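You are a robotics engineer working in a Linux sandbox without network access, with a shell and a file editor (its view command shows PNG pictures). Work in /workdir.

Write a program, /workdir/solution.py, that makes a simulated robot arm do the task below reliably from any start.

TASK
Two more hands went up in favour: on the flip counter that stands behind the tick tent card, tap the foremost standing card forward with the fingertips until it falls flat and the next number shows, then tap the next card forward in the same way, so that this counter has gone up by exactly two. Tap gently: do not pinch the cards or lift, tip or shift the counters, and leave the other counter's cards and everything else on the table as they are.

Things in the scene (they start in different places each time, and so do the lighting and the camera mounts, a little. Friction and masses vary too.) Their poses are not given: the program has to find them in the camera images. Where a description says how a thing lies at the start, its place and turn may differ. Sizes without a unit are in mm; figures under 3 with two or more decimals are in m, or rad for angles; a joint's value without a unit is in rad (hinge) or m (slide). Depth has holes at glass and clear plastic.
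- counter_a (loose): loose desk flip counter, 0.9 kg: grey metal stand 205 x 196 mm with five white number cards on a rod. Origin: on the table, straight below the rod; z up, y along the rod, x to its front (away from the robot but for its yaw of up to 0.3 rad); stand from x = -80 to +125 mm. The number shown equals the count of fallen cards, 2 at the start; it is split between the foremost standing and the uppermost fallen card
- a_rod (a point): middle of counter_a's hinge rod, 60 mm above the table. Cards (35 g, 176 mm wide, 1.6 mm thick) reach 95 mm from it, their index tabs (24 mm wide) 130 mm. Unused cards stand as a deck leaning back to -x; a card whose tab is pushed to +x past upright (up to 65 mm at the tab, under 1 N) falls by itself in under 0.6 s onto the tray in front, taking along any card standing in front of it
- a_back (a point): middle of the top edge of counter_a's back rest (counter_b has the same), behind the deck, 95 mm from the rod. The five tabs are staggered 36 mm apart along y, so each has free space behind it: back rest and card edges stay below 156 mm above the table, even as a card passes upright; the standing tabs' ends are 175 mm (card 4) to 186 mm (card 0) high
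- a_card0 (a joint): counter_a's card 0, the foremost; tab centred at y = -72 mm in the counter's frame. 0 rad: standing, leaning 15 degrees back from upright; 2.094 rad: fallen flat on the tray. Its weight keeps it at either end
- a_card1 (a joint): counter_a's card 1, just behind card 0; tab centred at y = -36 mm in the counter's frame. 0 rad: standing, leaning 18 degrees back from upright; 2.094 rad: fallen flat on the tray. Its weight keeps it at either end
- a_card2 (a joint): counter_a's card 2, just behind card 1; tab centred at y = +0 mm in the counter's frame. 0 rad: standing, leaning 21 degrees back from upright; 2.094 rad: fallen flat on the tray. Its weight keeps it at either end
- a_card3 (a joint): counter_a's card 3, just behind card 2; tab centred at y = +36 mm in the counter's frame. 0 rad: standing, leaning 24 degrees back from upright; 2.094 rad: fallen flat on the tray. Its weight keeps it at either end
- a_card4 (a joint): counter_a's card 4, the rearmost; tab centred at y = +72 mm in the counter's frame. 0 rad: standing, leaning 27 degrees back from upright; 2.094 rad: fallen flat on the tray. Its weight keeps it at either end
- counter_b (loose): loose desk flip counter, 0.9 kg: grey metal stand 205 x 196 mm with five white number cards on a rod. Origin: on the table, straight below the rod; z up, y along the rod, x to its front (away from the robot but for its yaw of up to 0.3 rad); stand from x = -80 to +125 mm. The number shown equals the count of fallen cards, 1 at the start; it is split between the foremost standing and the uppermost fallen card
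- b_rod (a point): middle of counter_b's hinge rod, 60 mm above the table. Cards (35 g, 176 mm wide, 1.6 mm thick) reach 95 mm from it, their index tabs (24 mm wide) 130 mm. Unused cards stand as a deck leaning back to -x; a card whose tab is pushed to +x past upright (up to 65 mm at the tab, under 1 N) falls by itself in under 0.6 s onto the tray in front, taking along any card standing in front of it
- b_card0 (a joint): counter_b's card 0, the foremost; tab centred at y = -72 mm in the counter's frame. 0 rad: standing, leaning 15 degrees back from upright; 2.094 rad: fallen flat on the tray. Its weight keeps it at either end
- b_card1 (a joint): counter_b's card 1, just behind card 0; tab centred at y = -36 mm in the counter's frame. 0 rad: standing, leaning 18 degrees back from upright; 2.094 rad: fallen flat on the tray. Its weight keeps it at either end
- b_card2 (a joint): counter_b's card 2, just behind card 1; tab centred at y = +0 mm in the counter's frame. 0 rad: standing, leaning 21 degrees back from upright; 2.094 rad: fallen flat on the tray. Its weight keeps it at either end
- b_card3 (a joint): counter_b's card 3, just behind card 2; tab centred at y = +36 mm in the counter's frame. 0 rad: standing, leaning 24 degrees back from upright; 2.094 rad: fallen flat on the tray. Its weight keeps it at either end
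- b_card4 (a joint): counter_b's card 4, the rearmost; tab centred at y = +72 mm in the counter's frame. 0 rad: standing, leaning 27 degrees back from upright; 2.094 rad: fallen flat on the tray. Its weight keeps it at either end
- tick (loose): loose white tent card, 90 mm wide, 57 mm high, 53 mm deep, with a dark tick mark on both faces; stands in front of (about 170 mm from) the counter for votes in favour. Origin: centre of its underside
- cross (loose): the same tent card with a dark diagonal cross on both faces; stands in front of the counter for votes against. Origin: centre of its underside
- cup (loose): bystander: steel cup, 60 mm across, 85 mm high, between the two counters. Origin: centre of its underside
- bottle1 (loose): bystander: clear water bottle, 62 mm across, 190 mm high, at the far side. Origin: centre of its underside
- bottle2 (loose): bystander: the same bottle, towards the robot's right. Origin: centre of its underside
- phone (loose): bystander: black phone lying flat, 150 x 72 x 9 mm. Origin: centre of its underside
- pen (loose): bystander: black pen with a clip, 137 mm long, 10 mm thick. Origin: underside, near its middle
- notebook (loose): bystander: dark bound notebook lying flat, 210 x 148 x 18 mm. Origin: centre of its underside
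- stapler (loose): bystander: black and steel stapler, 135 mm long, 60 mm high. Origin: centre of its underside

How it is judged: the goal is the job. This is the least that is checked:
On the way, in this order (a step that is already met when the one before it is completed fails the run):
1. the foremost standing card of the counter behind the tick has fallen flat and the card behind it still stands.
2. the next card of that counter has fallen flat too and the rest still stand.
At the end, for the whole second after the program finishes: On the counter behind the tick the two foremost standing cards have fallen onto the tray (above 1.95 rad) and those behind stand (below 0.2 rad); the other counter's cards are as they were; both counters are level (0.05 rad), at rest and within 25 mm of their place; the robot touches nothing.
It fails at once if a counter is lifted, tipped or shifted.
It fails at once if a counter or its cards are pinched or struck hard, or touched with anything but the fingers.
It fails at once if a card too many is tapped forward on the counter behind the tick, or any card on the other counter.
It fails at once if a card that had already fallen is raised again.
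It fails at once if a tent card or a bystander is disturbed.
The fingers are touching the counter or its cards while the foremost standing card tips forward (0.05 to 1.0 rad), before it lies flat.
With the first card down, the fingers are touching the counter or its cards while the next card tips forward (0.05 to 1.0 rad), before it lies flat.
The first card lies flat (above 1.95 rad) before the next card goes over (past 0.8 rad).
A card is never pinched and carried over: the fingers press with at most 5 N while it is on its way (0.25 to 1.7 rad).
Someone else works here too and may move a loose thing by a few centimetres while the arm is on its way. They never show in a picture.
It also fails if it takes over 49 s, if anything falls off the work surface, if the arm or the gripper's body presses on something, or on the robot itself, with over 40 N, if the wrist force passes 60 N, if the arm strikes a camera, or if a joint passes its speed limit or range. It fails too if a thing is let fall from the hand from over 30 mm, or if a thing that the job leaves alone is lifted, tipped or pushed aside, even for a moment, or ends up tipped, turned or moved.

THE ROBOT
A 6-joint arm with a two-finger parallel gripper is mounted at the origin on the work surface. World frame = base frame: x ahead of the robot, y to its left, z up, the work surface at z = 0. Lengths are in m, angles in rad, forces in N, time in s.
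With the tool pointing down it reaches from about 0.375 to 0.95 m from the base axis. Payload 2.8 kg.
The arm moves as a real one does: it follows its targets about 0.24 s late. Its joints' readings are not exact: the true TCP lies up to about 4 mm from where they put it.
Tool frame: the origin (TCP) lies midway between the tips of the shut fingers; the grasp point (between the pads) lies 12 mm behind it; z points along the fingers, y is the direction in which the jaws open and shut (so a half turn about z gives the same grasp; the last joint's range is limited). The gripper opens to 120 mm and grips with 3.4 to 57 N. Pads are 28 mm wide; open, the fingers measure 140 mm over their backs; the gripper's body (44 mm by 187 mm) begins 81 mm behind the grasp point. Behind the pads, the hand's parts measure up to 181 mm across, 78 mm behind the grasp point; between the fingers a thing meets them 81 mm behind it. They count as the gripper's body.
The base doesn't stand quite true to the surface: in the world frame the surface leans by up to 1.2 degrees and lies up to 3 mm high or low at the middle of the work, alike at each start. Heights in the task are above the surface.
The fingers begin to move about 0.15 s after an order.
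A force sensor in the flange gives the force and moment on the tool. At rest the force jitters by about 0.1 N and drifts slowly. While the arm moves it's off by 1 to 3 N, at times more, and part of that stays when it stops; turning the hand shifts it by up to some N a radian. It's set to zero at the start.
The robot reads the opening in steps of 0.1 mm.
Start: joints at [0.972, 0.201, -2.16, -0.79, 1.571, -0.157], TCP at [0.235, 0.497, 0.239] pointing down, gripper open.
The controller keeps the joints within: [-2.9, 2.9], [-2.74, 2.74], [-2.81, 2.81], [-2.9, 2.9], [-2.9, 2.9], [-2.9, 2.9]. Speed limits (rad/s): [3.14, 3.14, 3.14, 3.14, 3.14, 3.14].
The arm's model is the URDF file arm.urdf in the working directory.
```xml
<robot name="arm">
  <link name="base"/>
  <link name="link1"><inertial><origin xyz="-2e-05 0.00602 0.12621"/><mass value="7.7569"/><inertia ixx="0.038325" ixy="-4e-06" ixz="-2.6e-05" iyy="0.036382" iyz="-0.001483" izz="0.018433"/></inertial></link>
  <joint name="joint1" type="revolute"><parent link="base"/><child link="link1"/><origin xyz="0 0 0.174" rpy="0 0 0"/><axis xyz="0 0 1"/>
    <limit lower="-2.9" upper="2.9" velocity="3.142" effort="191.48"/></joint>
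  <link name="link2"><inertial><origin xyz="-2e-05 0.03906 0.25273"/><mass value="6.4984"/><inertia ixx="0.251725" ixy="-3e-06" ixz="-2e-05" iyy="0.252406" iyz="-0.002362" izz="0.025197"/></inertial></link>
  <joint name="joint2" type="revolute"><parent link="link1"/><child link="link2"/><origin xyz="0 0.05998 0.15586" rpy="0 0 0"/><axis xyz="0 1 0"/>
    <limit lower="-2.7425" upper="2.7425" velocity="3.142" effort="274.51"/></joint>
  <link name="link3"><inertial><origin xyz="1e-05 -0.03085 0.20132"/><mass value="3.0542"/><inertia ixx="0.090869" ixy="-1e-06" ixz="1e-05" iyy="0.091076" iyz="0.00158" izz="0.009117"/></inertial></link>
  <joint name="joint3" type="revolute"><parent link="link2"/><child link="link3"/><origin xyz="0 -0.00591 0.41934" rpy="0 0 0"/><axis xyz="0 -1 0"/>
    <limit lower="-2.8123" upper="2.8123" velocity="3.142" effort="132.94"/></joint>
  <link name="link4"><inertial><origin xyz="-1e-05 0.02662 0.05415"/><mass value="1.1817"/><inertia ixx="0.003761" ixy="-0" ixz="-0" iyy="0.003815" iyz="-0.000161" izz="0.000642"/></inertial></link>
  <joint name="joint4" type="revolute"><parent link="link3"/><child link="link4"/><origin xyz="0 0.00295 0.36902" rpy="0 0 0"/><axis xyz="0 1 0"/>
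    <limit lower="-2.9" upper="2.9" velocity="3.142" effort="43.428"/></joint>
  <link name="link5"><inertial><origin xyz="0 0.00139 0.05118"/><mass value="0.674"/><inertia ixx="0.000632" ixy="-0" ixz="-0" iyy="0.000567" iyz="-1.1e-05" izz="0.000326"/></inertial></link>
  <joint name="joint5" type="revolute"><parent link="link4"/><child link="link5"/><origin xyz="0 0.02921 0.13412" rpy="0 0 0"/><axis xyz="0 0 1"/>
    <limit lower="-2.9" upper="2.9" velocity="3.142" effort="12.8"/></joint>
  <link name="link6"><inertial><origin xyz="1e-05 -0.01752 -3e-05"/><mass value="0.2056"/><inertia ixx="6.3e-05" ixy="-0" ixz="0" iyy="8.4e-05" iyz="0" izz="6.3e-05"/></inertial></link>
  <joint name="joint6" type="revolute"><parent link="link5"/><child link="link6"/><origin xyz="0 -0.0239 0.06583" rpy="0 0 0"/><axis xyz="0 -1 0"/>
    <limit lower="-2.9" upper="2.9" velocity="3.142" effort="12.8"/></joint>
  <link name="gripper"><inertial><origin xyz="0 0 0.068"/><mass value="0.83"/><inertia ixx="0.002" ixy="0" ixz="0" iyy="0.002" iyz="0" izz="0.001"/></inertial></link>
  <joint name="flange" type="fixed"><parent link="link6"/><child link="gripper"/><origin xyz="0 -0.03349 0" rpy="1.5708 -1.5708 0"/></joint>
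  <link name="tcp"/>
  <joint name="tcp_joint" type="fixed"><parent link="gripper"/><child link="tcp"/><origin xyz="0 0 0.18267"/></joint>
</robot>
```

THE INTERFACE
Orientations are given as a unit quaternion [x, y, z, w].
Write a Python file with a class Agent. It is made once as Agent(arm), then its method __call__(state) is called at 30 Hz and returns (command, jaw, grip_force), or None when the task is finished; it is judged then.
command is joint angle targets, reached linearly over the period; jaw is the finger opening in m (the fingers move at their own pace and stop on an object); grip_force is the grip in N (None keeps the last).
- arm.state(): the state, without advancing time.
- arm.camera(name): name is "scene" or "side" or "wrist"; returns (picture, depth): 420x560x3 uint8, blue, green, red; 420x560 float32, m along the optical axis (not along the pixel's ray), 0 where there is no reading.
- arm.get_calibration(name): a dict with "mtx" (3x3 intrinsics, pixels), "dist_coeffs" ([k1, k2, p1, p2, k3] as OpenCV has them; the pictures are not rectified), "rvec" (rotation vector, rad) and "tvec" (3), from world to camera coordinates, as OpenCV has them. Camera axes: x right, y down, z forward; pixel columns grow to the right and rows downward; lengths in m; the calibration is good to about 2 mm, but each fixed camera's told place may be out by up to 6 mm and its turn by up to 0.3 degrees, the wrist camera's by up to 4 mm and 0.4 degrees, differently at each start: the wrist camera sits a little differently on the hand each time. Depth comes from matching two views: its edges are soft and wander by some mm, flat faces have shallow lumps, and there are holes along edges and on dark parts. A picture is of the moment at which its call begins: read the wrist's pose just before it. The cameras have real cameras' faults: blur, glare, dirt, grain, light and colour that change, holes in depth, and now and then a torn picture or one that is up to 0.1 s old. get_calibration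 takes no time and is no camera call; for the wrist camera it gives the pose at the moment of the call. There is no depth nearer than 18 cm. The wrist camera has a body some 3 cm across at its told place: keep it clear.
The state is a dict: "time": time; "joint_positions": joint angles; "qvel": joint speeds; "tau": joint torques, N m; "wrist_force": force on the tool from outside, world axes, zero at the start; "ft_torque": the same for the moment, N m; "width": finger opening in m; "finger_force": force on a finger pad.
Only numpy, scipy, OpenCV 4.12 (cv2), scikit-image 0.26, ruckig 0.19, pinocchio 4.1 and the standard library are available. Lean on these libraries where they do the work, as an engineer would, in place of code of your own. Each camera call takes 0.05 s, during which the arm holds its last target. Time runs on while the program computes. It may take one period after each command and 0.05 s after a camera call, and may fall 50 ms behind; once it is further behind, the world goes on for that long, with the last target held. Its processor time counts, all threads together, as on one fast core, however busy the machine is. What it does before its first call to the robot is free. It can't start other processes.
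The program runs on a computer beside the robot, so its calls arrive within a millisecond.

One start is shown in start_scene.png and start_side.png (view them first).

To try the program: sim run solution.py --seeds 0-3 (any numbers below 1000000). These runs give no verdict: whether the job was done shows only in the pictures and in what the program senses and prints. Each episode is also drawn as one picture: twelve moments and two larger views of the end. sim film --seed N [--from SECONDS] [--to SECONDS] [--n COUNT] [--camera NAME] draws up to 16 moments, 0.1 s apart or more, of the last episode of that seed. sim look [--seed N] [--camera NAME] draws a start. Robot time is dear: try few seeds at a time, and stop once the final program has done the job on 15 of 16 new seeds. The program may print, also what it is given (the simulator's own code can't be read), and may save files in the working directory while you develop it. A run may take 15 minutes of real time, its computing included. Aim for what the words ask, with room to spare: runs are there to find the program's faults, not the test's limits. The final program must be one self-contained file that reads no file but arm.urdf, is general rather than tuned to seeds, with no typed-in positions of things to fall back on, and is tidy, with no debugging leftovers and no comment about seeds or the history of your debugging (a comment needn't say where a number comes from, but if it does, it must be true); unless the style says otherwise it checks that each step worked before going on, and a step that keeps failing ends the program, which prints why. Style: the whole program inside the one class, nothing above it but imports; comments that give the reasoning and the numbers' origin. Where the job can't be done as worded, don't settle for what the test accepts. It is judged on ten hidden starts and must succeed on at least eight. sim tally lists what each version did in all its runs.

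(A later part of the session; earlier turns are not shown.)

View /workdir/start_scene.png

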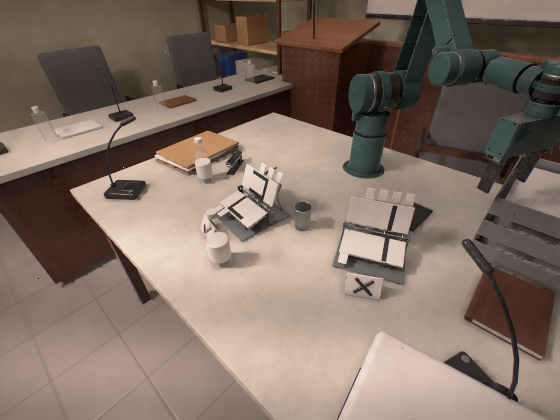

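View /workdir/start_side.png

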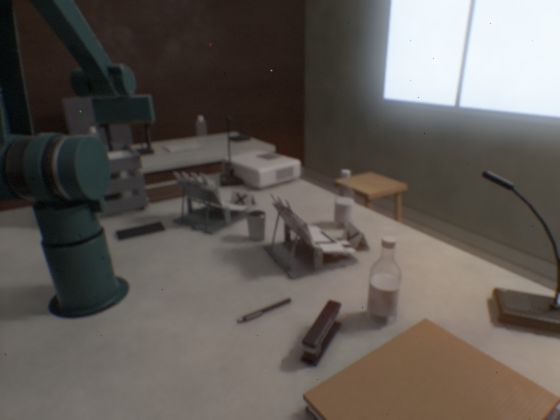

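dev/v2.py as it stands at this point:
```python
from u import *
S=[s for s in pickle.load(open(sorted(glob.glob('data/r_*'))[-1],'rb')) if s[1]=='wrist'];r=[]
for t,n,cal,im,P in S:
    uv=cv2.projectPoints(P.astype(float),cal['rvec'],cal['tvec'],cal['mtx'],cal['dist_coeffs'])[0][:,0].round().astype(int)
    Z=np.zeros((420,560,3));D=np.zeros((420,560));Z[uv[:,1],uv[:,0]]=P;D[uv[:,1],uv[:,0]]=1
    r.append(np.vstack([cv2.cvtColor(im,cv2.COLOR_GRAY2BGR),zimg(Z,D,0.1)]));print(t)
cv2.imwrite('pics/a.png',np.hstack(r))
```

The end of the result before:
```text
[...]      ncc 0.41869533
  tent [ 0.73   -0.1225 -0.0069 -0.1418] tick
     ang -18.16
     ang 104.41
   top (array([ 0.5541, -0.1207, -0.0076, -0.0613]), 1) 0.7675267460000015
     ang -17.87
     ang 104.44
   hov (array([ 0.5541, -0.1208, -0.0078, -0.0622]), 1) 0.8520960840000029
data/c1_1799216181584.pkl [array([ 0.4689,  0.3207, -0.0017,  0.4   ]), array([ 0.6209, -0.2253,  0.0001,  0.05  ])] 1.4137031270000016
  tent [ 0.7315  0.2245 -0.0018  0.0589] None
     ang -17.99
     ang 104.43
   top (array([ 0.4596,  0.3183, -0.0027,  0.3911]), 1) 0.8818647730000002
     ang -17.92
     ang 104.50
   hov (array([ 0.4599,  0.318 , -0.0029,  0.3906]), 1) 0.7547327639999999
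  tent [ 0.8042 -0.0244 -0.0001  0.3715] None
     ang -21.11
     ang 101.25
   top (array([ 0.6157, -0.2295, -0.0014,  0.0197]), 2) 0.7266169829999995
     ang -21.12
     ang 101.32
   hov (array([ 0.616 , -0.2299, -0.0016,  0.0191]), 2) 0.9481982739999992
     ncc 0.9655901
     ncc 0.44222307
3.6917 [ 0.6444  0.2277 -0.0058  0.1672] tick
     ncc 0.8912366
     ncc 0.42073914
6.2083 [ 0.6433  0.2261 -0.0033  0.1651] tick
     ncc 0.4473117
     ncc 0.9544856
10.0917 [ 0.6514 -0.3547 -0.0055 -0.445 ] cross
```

```bash
cd /workdir; sim run solution.py --seeds 1000-1007
```

```text
seed 1000: ran (27.1 s, 0.08 s of it while the program computed)
  peaks (forces smoothed over 0.04 s; joint_speed as a share of its limit): {'wrist_N': 1.66, 'joint_speed': 0.35}
  printed:
    Done: the counter behind the tick went from 2 to 4.
seed 1001: ran (26.73 s, 0.05 s of it while the program computed)
  peaks (forces smoothed over 0.04 s; joint_speed as a share of its limit): {'wrist_N': 1.75, 'joint_speed': 0.36}
  printed:
    Done: the counter behind the tick went from 1 to 3.
seed 1002: ran (27.31 s, 0.06 s of it while the program computed)
  peaks (forces smoothed over 0.04 s; joint_speed as a share of its limit): {'wrist_N': 1.8, 'joint_speed': 0.36}
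  printed:
    Done: the counter behind the tick went from 2 to 4.
seed 1003: ran (29.13 s)
  peaks (forces smoothed over 0.04 s; joint_speed as a share of its limit): {'wrist_N': 1.98, 'joint_speed': 0.36}
  printed:
    Done: the counter behind the tick went from 1 to 3.
seed 1004: ran (27.06 s, 0.07 s of it while the program computed)
  peaks (forces smoothed over 0.04 s; joint_speed as a share of its limit): {'wrist_N': 1.65, 'joint_speed': 0.48}
  printed:
    Done: the counter behind the tick went from 2 to 4.
seed 1005: ran (27.9 s, 0.05 s of it while the program computed)
  peaks (forces smoothed over 0.04 s; joint_speed as a share of its limit): {'wrist_N': 1.62, 'joint_speed': 0.34}
  printed:
    Done: the counter behind the tick went from 1 to 3.
seed 1006: ran (27.82 s, 0.06 s of it while the program computed)
  peaks (forces smoothed over 0.04 s; joint_speed as a share of its limit): {'wrist_N': 1.26, 'joint_speed': 0.35}
  printed:
    Done: the counter behind the tick went from 2 to 4.
seed 1007: ran (32.57 s, 0.1 s of it while the program computed)
  peaks (forces smoothed over 0.04 s; joint_speed as a share of its limit): {'wrist_N': 1.45, 'joint_speed': 0.37}
  printed:
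    Done: the counter behind the tick went from 1 to 3.
seed 1000 drawn, picture: /workdir/pics/film_28_1000.png
seed 1001 drawn, picture: /workdir/pics/film_28_1001.png
seed 1002 drawn, picture: /workdir/pics/film_28_1002.png
seed 1003 drawn, picture: /workdir/pics/film_28_1003.png
seed 1004 drawn, picture: /workdir/pics/film_28_1004.png
seed 1005 drawn, picture: /workdir/pics/film_28_1005.png
seed 1006 drawn, picture: /workdir/pics/film_28_1006.png
seed 1007 drawn, picture: /workdir/pics/film_28_1007.png
8 run
```

```bash
cd /workdir; cat > dev/m.py <<'E'
import cv2,numpy as np,glob,sys
T=[]
for s in sys.argv[1:]:
    m=cv2.imread(sorted(glob.glob('pics/film_*_%s.png'%s))[-1])
    a,b=m[0:225,0:300],m[450:675,900:1200]
    c=lambda i:cv2.resize(i[60:200,60:270],(420,280),interpolation=cv2.INTER_CUBIC)
    t=np.hstack([c(a),c(b),cv2.resize(m[675:1000,100:520],(362,280))]);cv2.putText(t,s,(5,20),0,0.7,(0,255,255),2);T.append(t)
cv2.imwrite('pics/a.png',np.vstack([np.hstack(T[i:i+2]) for i in range(0,len(T),2)]))
E
python dev/m.py $(seq 1000 1007)
```

View /workdir/pics/a.png

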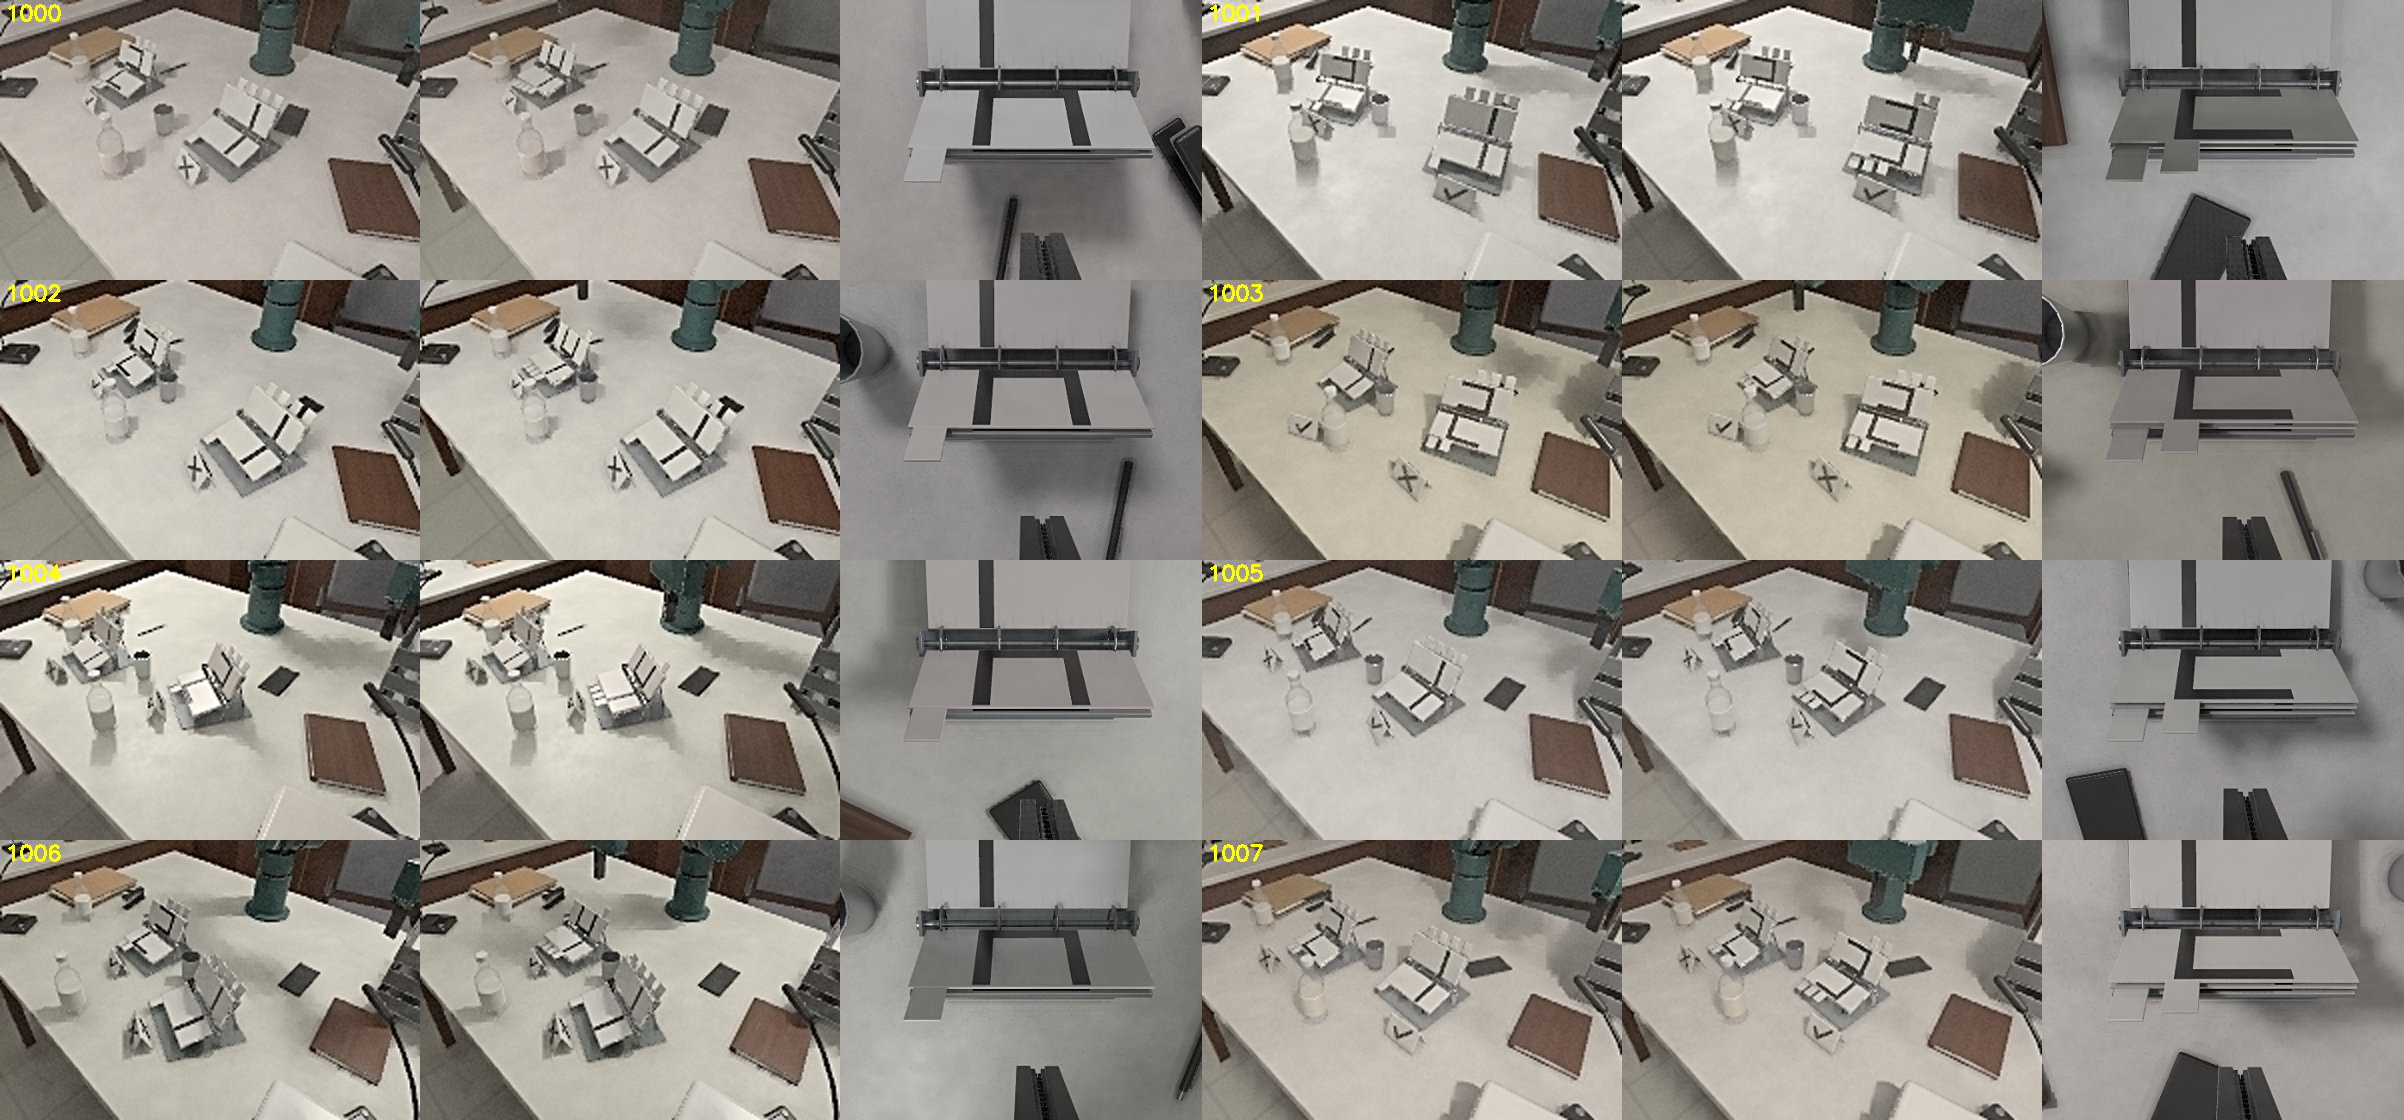

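```bash
cd /workdir; sim run solution.py --seeds 1008-1015 | grep -v drawn; python dev/m.py $(seq 1008 1015); sim film --seed 1004 --from 3.5 --to 7 --n 8 --camera wrist
```

View /workdir/pics/a.png

```text
seed 1008: ran (26.68 s, 0.07 s of it while the program computed)
  peaks (forces smoothed over 0.04 s; joint_speed as a share of its limit): {'wrist_N': 1.47, 'joint_speed': 0.47}
  printed:
    Done: the counter behind the tick went from 2 to 4.
seed 1009: ran (27.92 s, 0.07 s of it while the program computed)
  peaks (forces smoothed over 0.04 s; joint_speed as a share of its limit): {'wrist_N': 1.77, 'joint_speed': 0.36}
  printed:
    Done: the counter behind the tick went from 1 to 3.
seed 1010: ran (26.84 s, 0.09 s of it while the program computed)
  peaks (forces smoothed over 0.04 s; joint_speed as a share of its limit): {'wrist_N': 1.43, 'joint_speed': 0.39}
  printed:
    Done: the counter behind the tick went from 2 to 4.
seed 1011: ran (28.24 s, 0.06 s of it while the program computed)
  peaks (forces smoothed over 0.04 s; joint_speed as a share of its limit): {'wrist_N': 1.77, 'joint_speed': 0.36}
  printed:
    Done: the counter behind the tick went from 1 to 3.
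seed 1012: ran (27.46 s, 0.07 s of it while the program computed)
  peaks (forces smoothed over 0.04 s; joint_speed as a share of its limit): {'wrist_N': 1.55, 'joint_speed': 0.36}
  printed:
    Done: the counter behind the tick went from 1 to 3.
seed 1013: ran (27.2 s, 0.05 s of it while the program computed)
  peaks (forces smoothed over 0.04 s; joint_speed as a share of its limit): {'wrist_N': 1.44, 'joint_speed': 0.47}
  printed:
    Done: the counter behind the tick went from 2 to 4.
seed 1014: ran (27.42 s, 0.07 s of it while the program computed)
  peaks (forces smoothed over 0.04 s; joint_speed as a share of its limit): {'wrist_N': 1.75, 'joint_speed': 0.36}
  printed:
    Done: the counter behind the tick went from 1 to 3.
seed 1015: ran (27.9 s, 0.05 s of it while the program computed)
  peaks (forces smoothed over 0.04 s; joint_speed as a share of its limit): {'wrist_N': 1.73, 'joint_speed': 0.36}
  printed:
    Done: the counter behind the tick went from 1 to 3.
8 run
picture: /workdir/pics/part_2_1004.png
```

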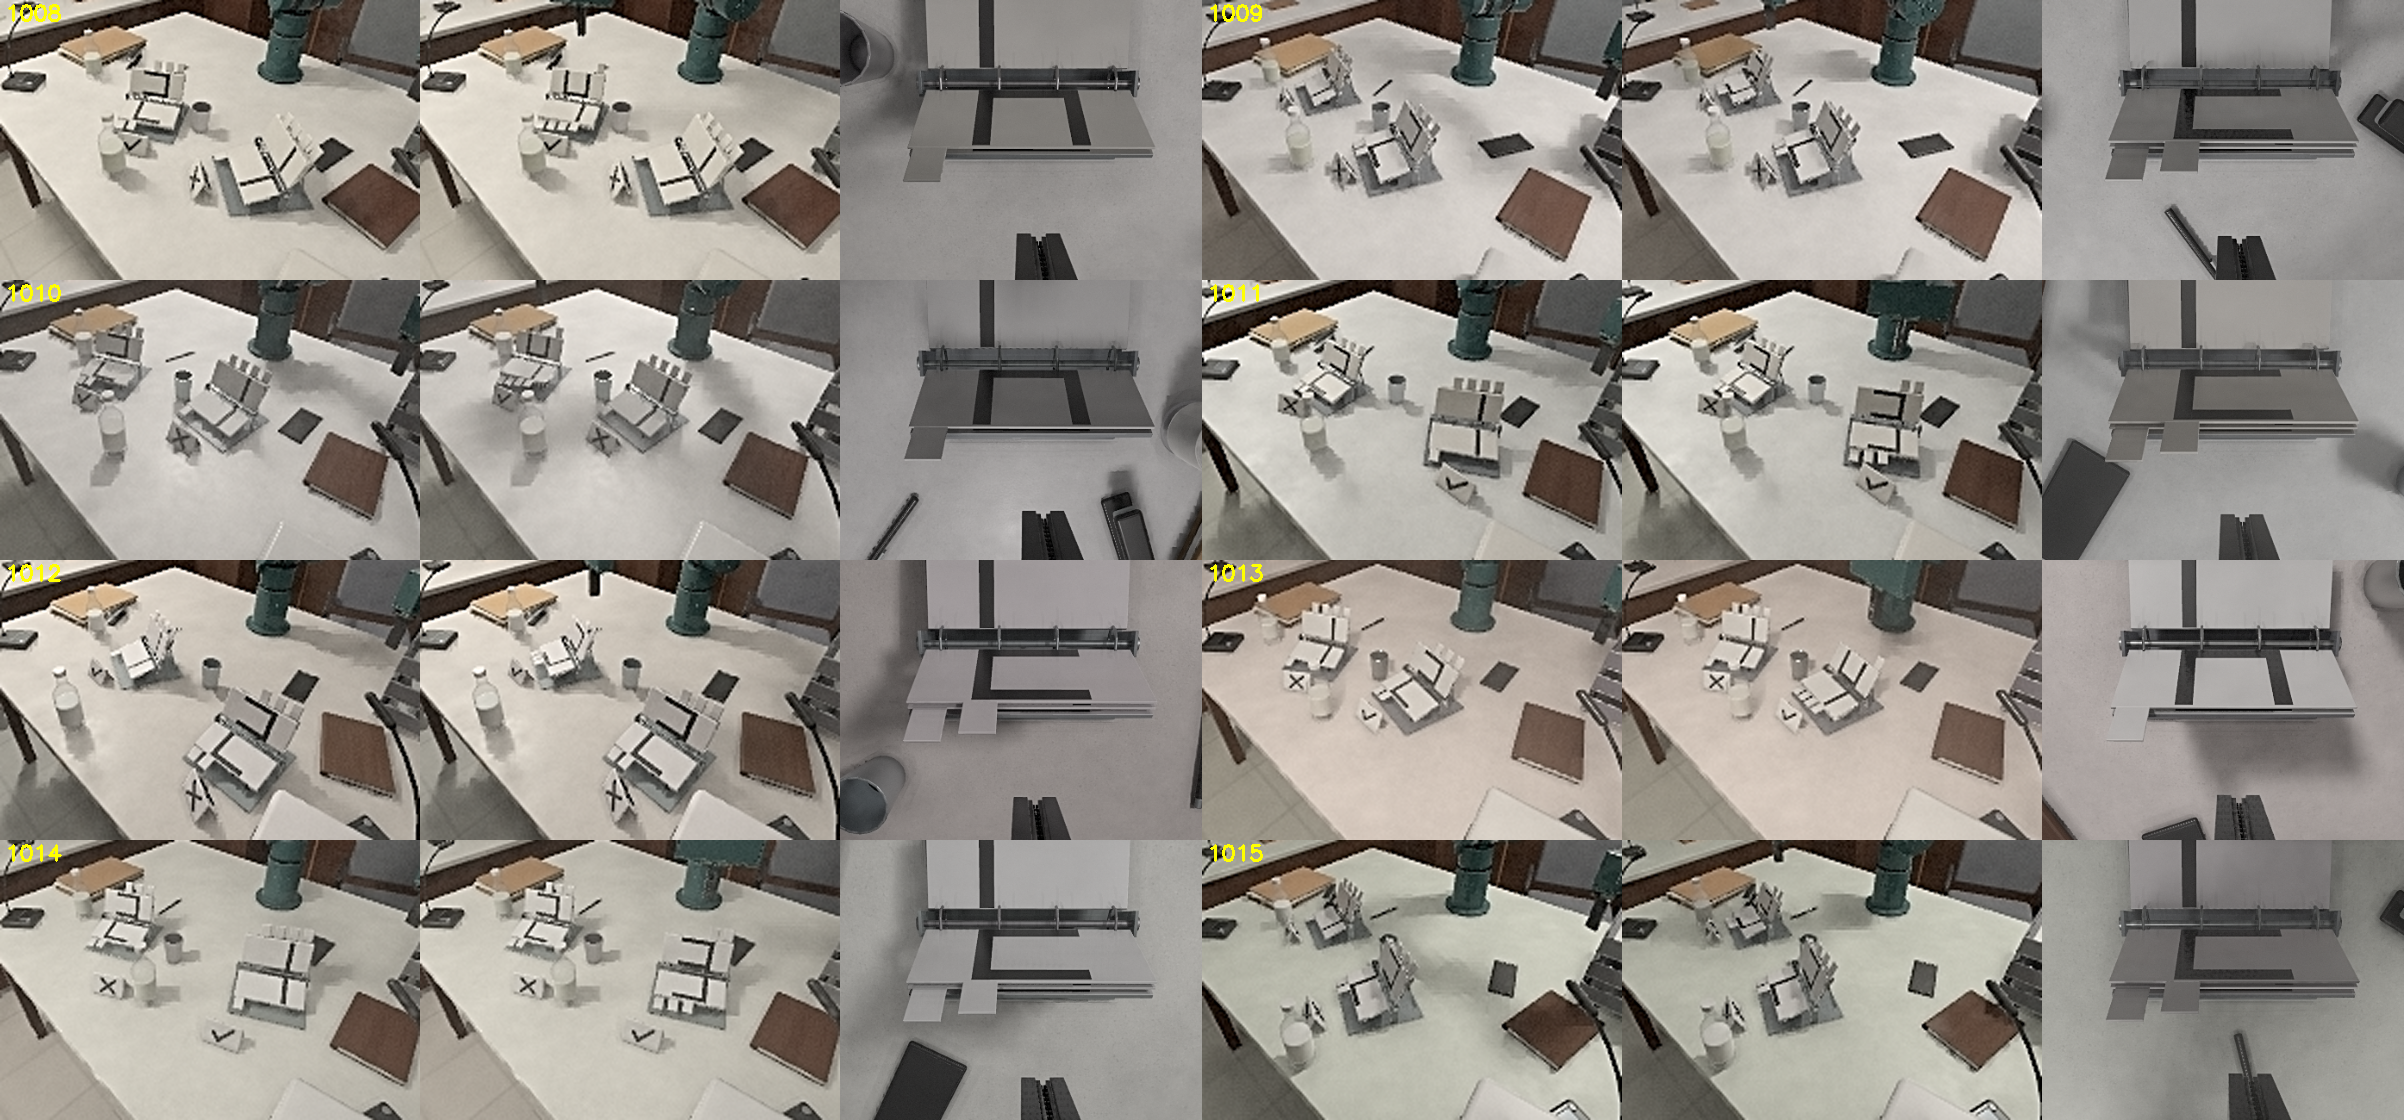

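```bash
cd /workdir; f=$(sim film --seed 1015 --from 3.5 --to 7 --n 8 --camera wrist | awk '{print $2}'); python -c "
import cv2,numpy as np
cv2.imwrite('pics/a.png',np.vstack([cv2.imread('pics/part_2_1004.png'),cv2.imread('$f')]))"; sim tally | tail -25; head -12 solution.py; grep -n -i "seed\|debug" solution.py
```

View /workdir/pics/a.png

```text
version 1, dev/cap0.py: 4 runs, on seeds 0-3; peak wrist force 0 N, highest fall 0 mm, largest shift of a thing to be left alone 0 mm
version 2, dev/cap1.py: 3 runs, on seeds 4-6; peak wrist force 2 N, highest fall 0 mm, largest shift of a thing to be left alone 0 mm
version 3, dev/run.py: 9 runs, on seeds 1,3-6,11,15,20-21; peak wrist force 2 N, highest fall 0 mm, largest shift of a thing to be left alone 0 mm
version 4, dev/run_moved.py: 3 runs, on seeds 6,11,24; peak wrist force 2 N, highest fall 0 mm, largest shift of a thing to be left alone 0 mm
version 5, dev/run_s.py: 1 runs, on seeds 24; peak wrist force 2 N, highest fall 0 mm, largest shift of a thing to be left alone 0 mm
version 6, solution.py as it stands: 16 runs, on seeds 1000-1015; peak wrist force 2 N, highest fall 0 mm, largest shift of a thing to be left alone 0 mm
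import cv2
import numpy as np
import pinocchio as pin
import ruckig
from scipy import ndimage
from scipy.optimize import least_squares


class Agent:
    """Advances the flip counter behind the tick tent card by two.

    The fixed cameras find both counters, the wrist camera reads the tent cards and measures the
```

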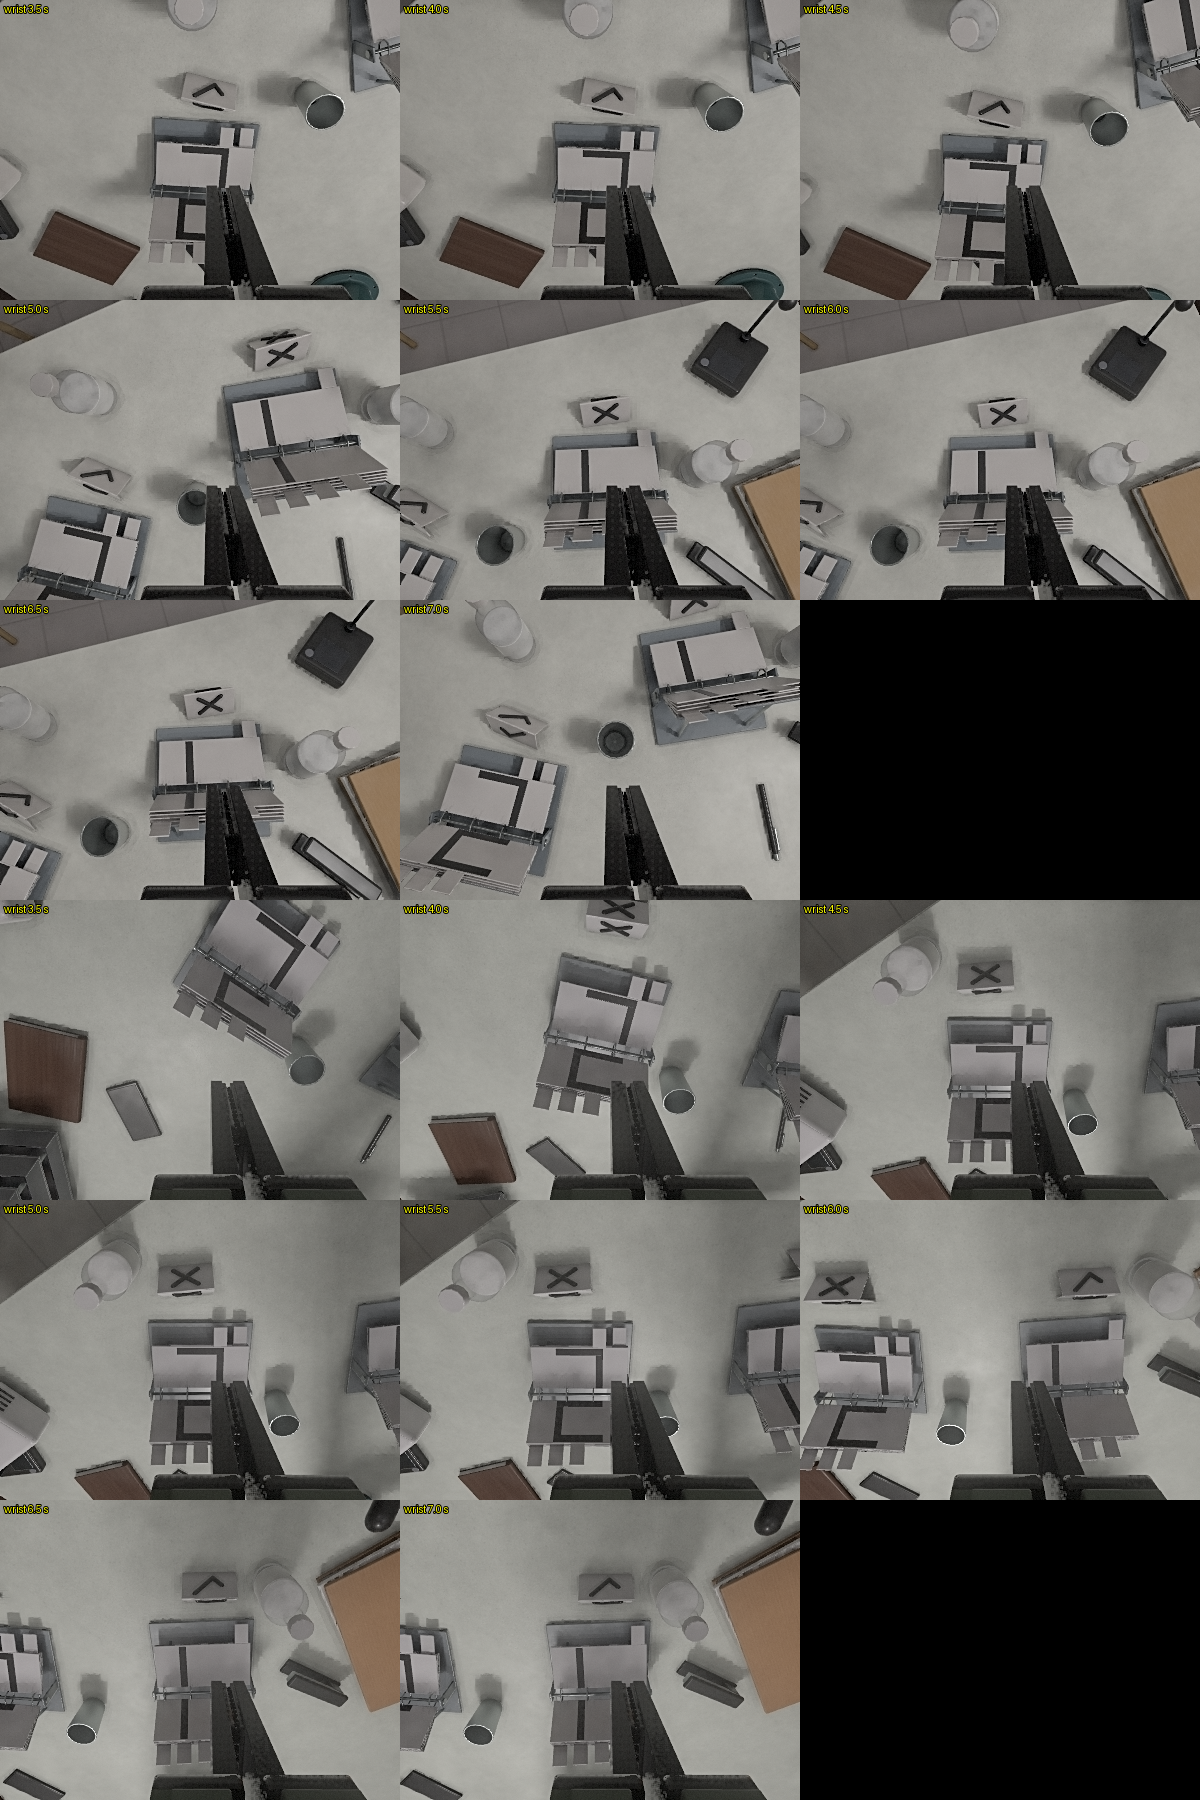

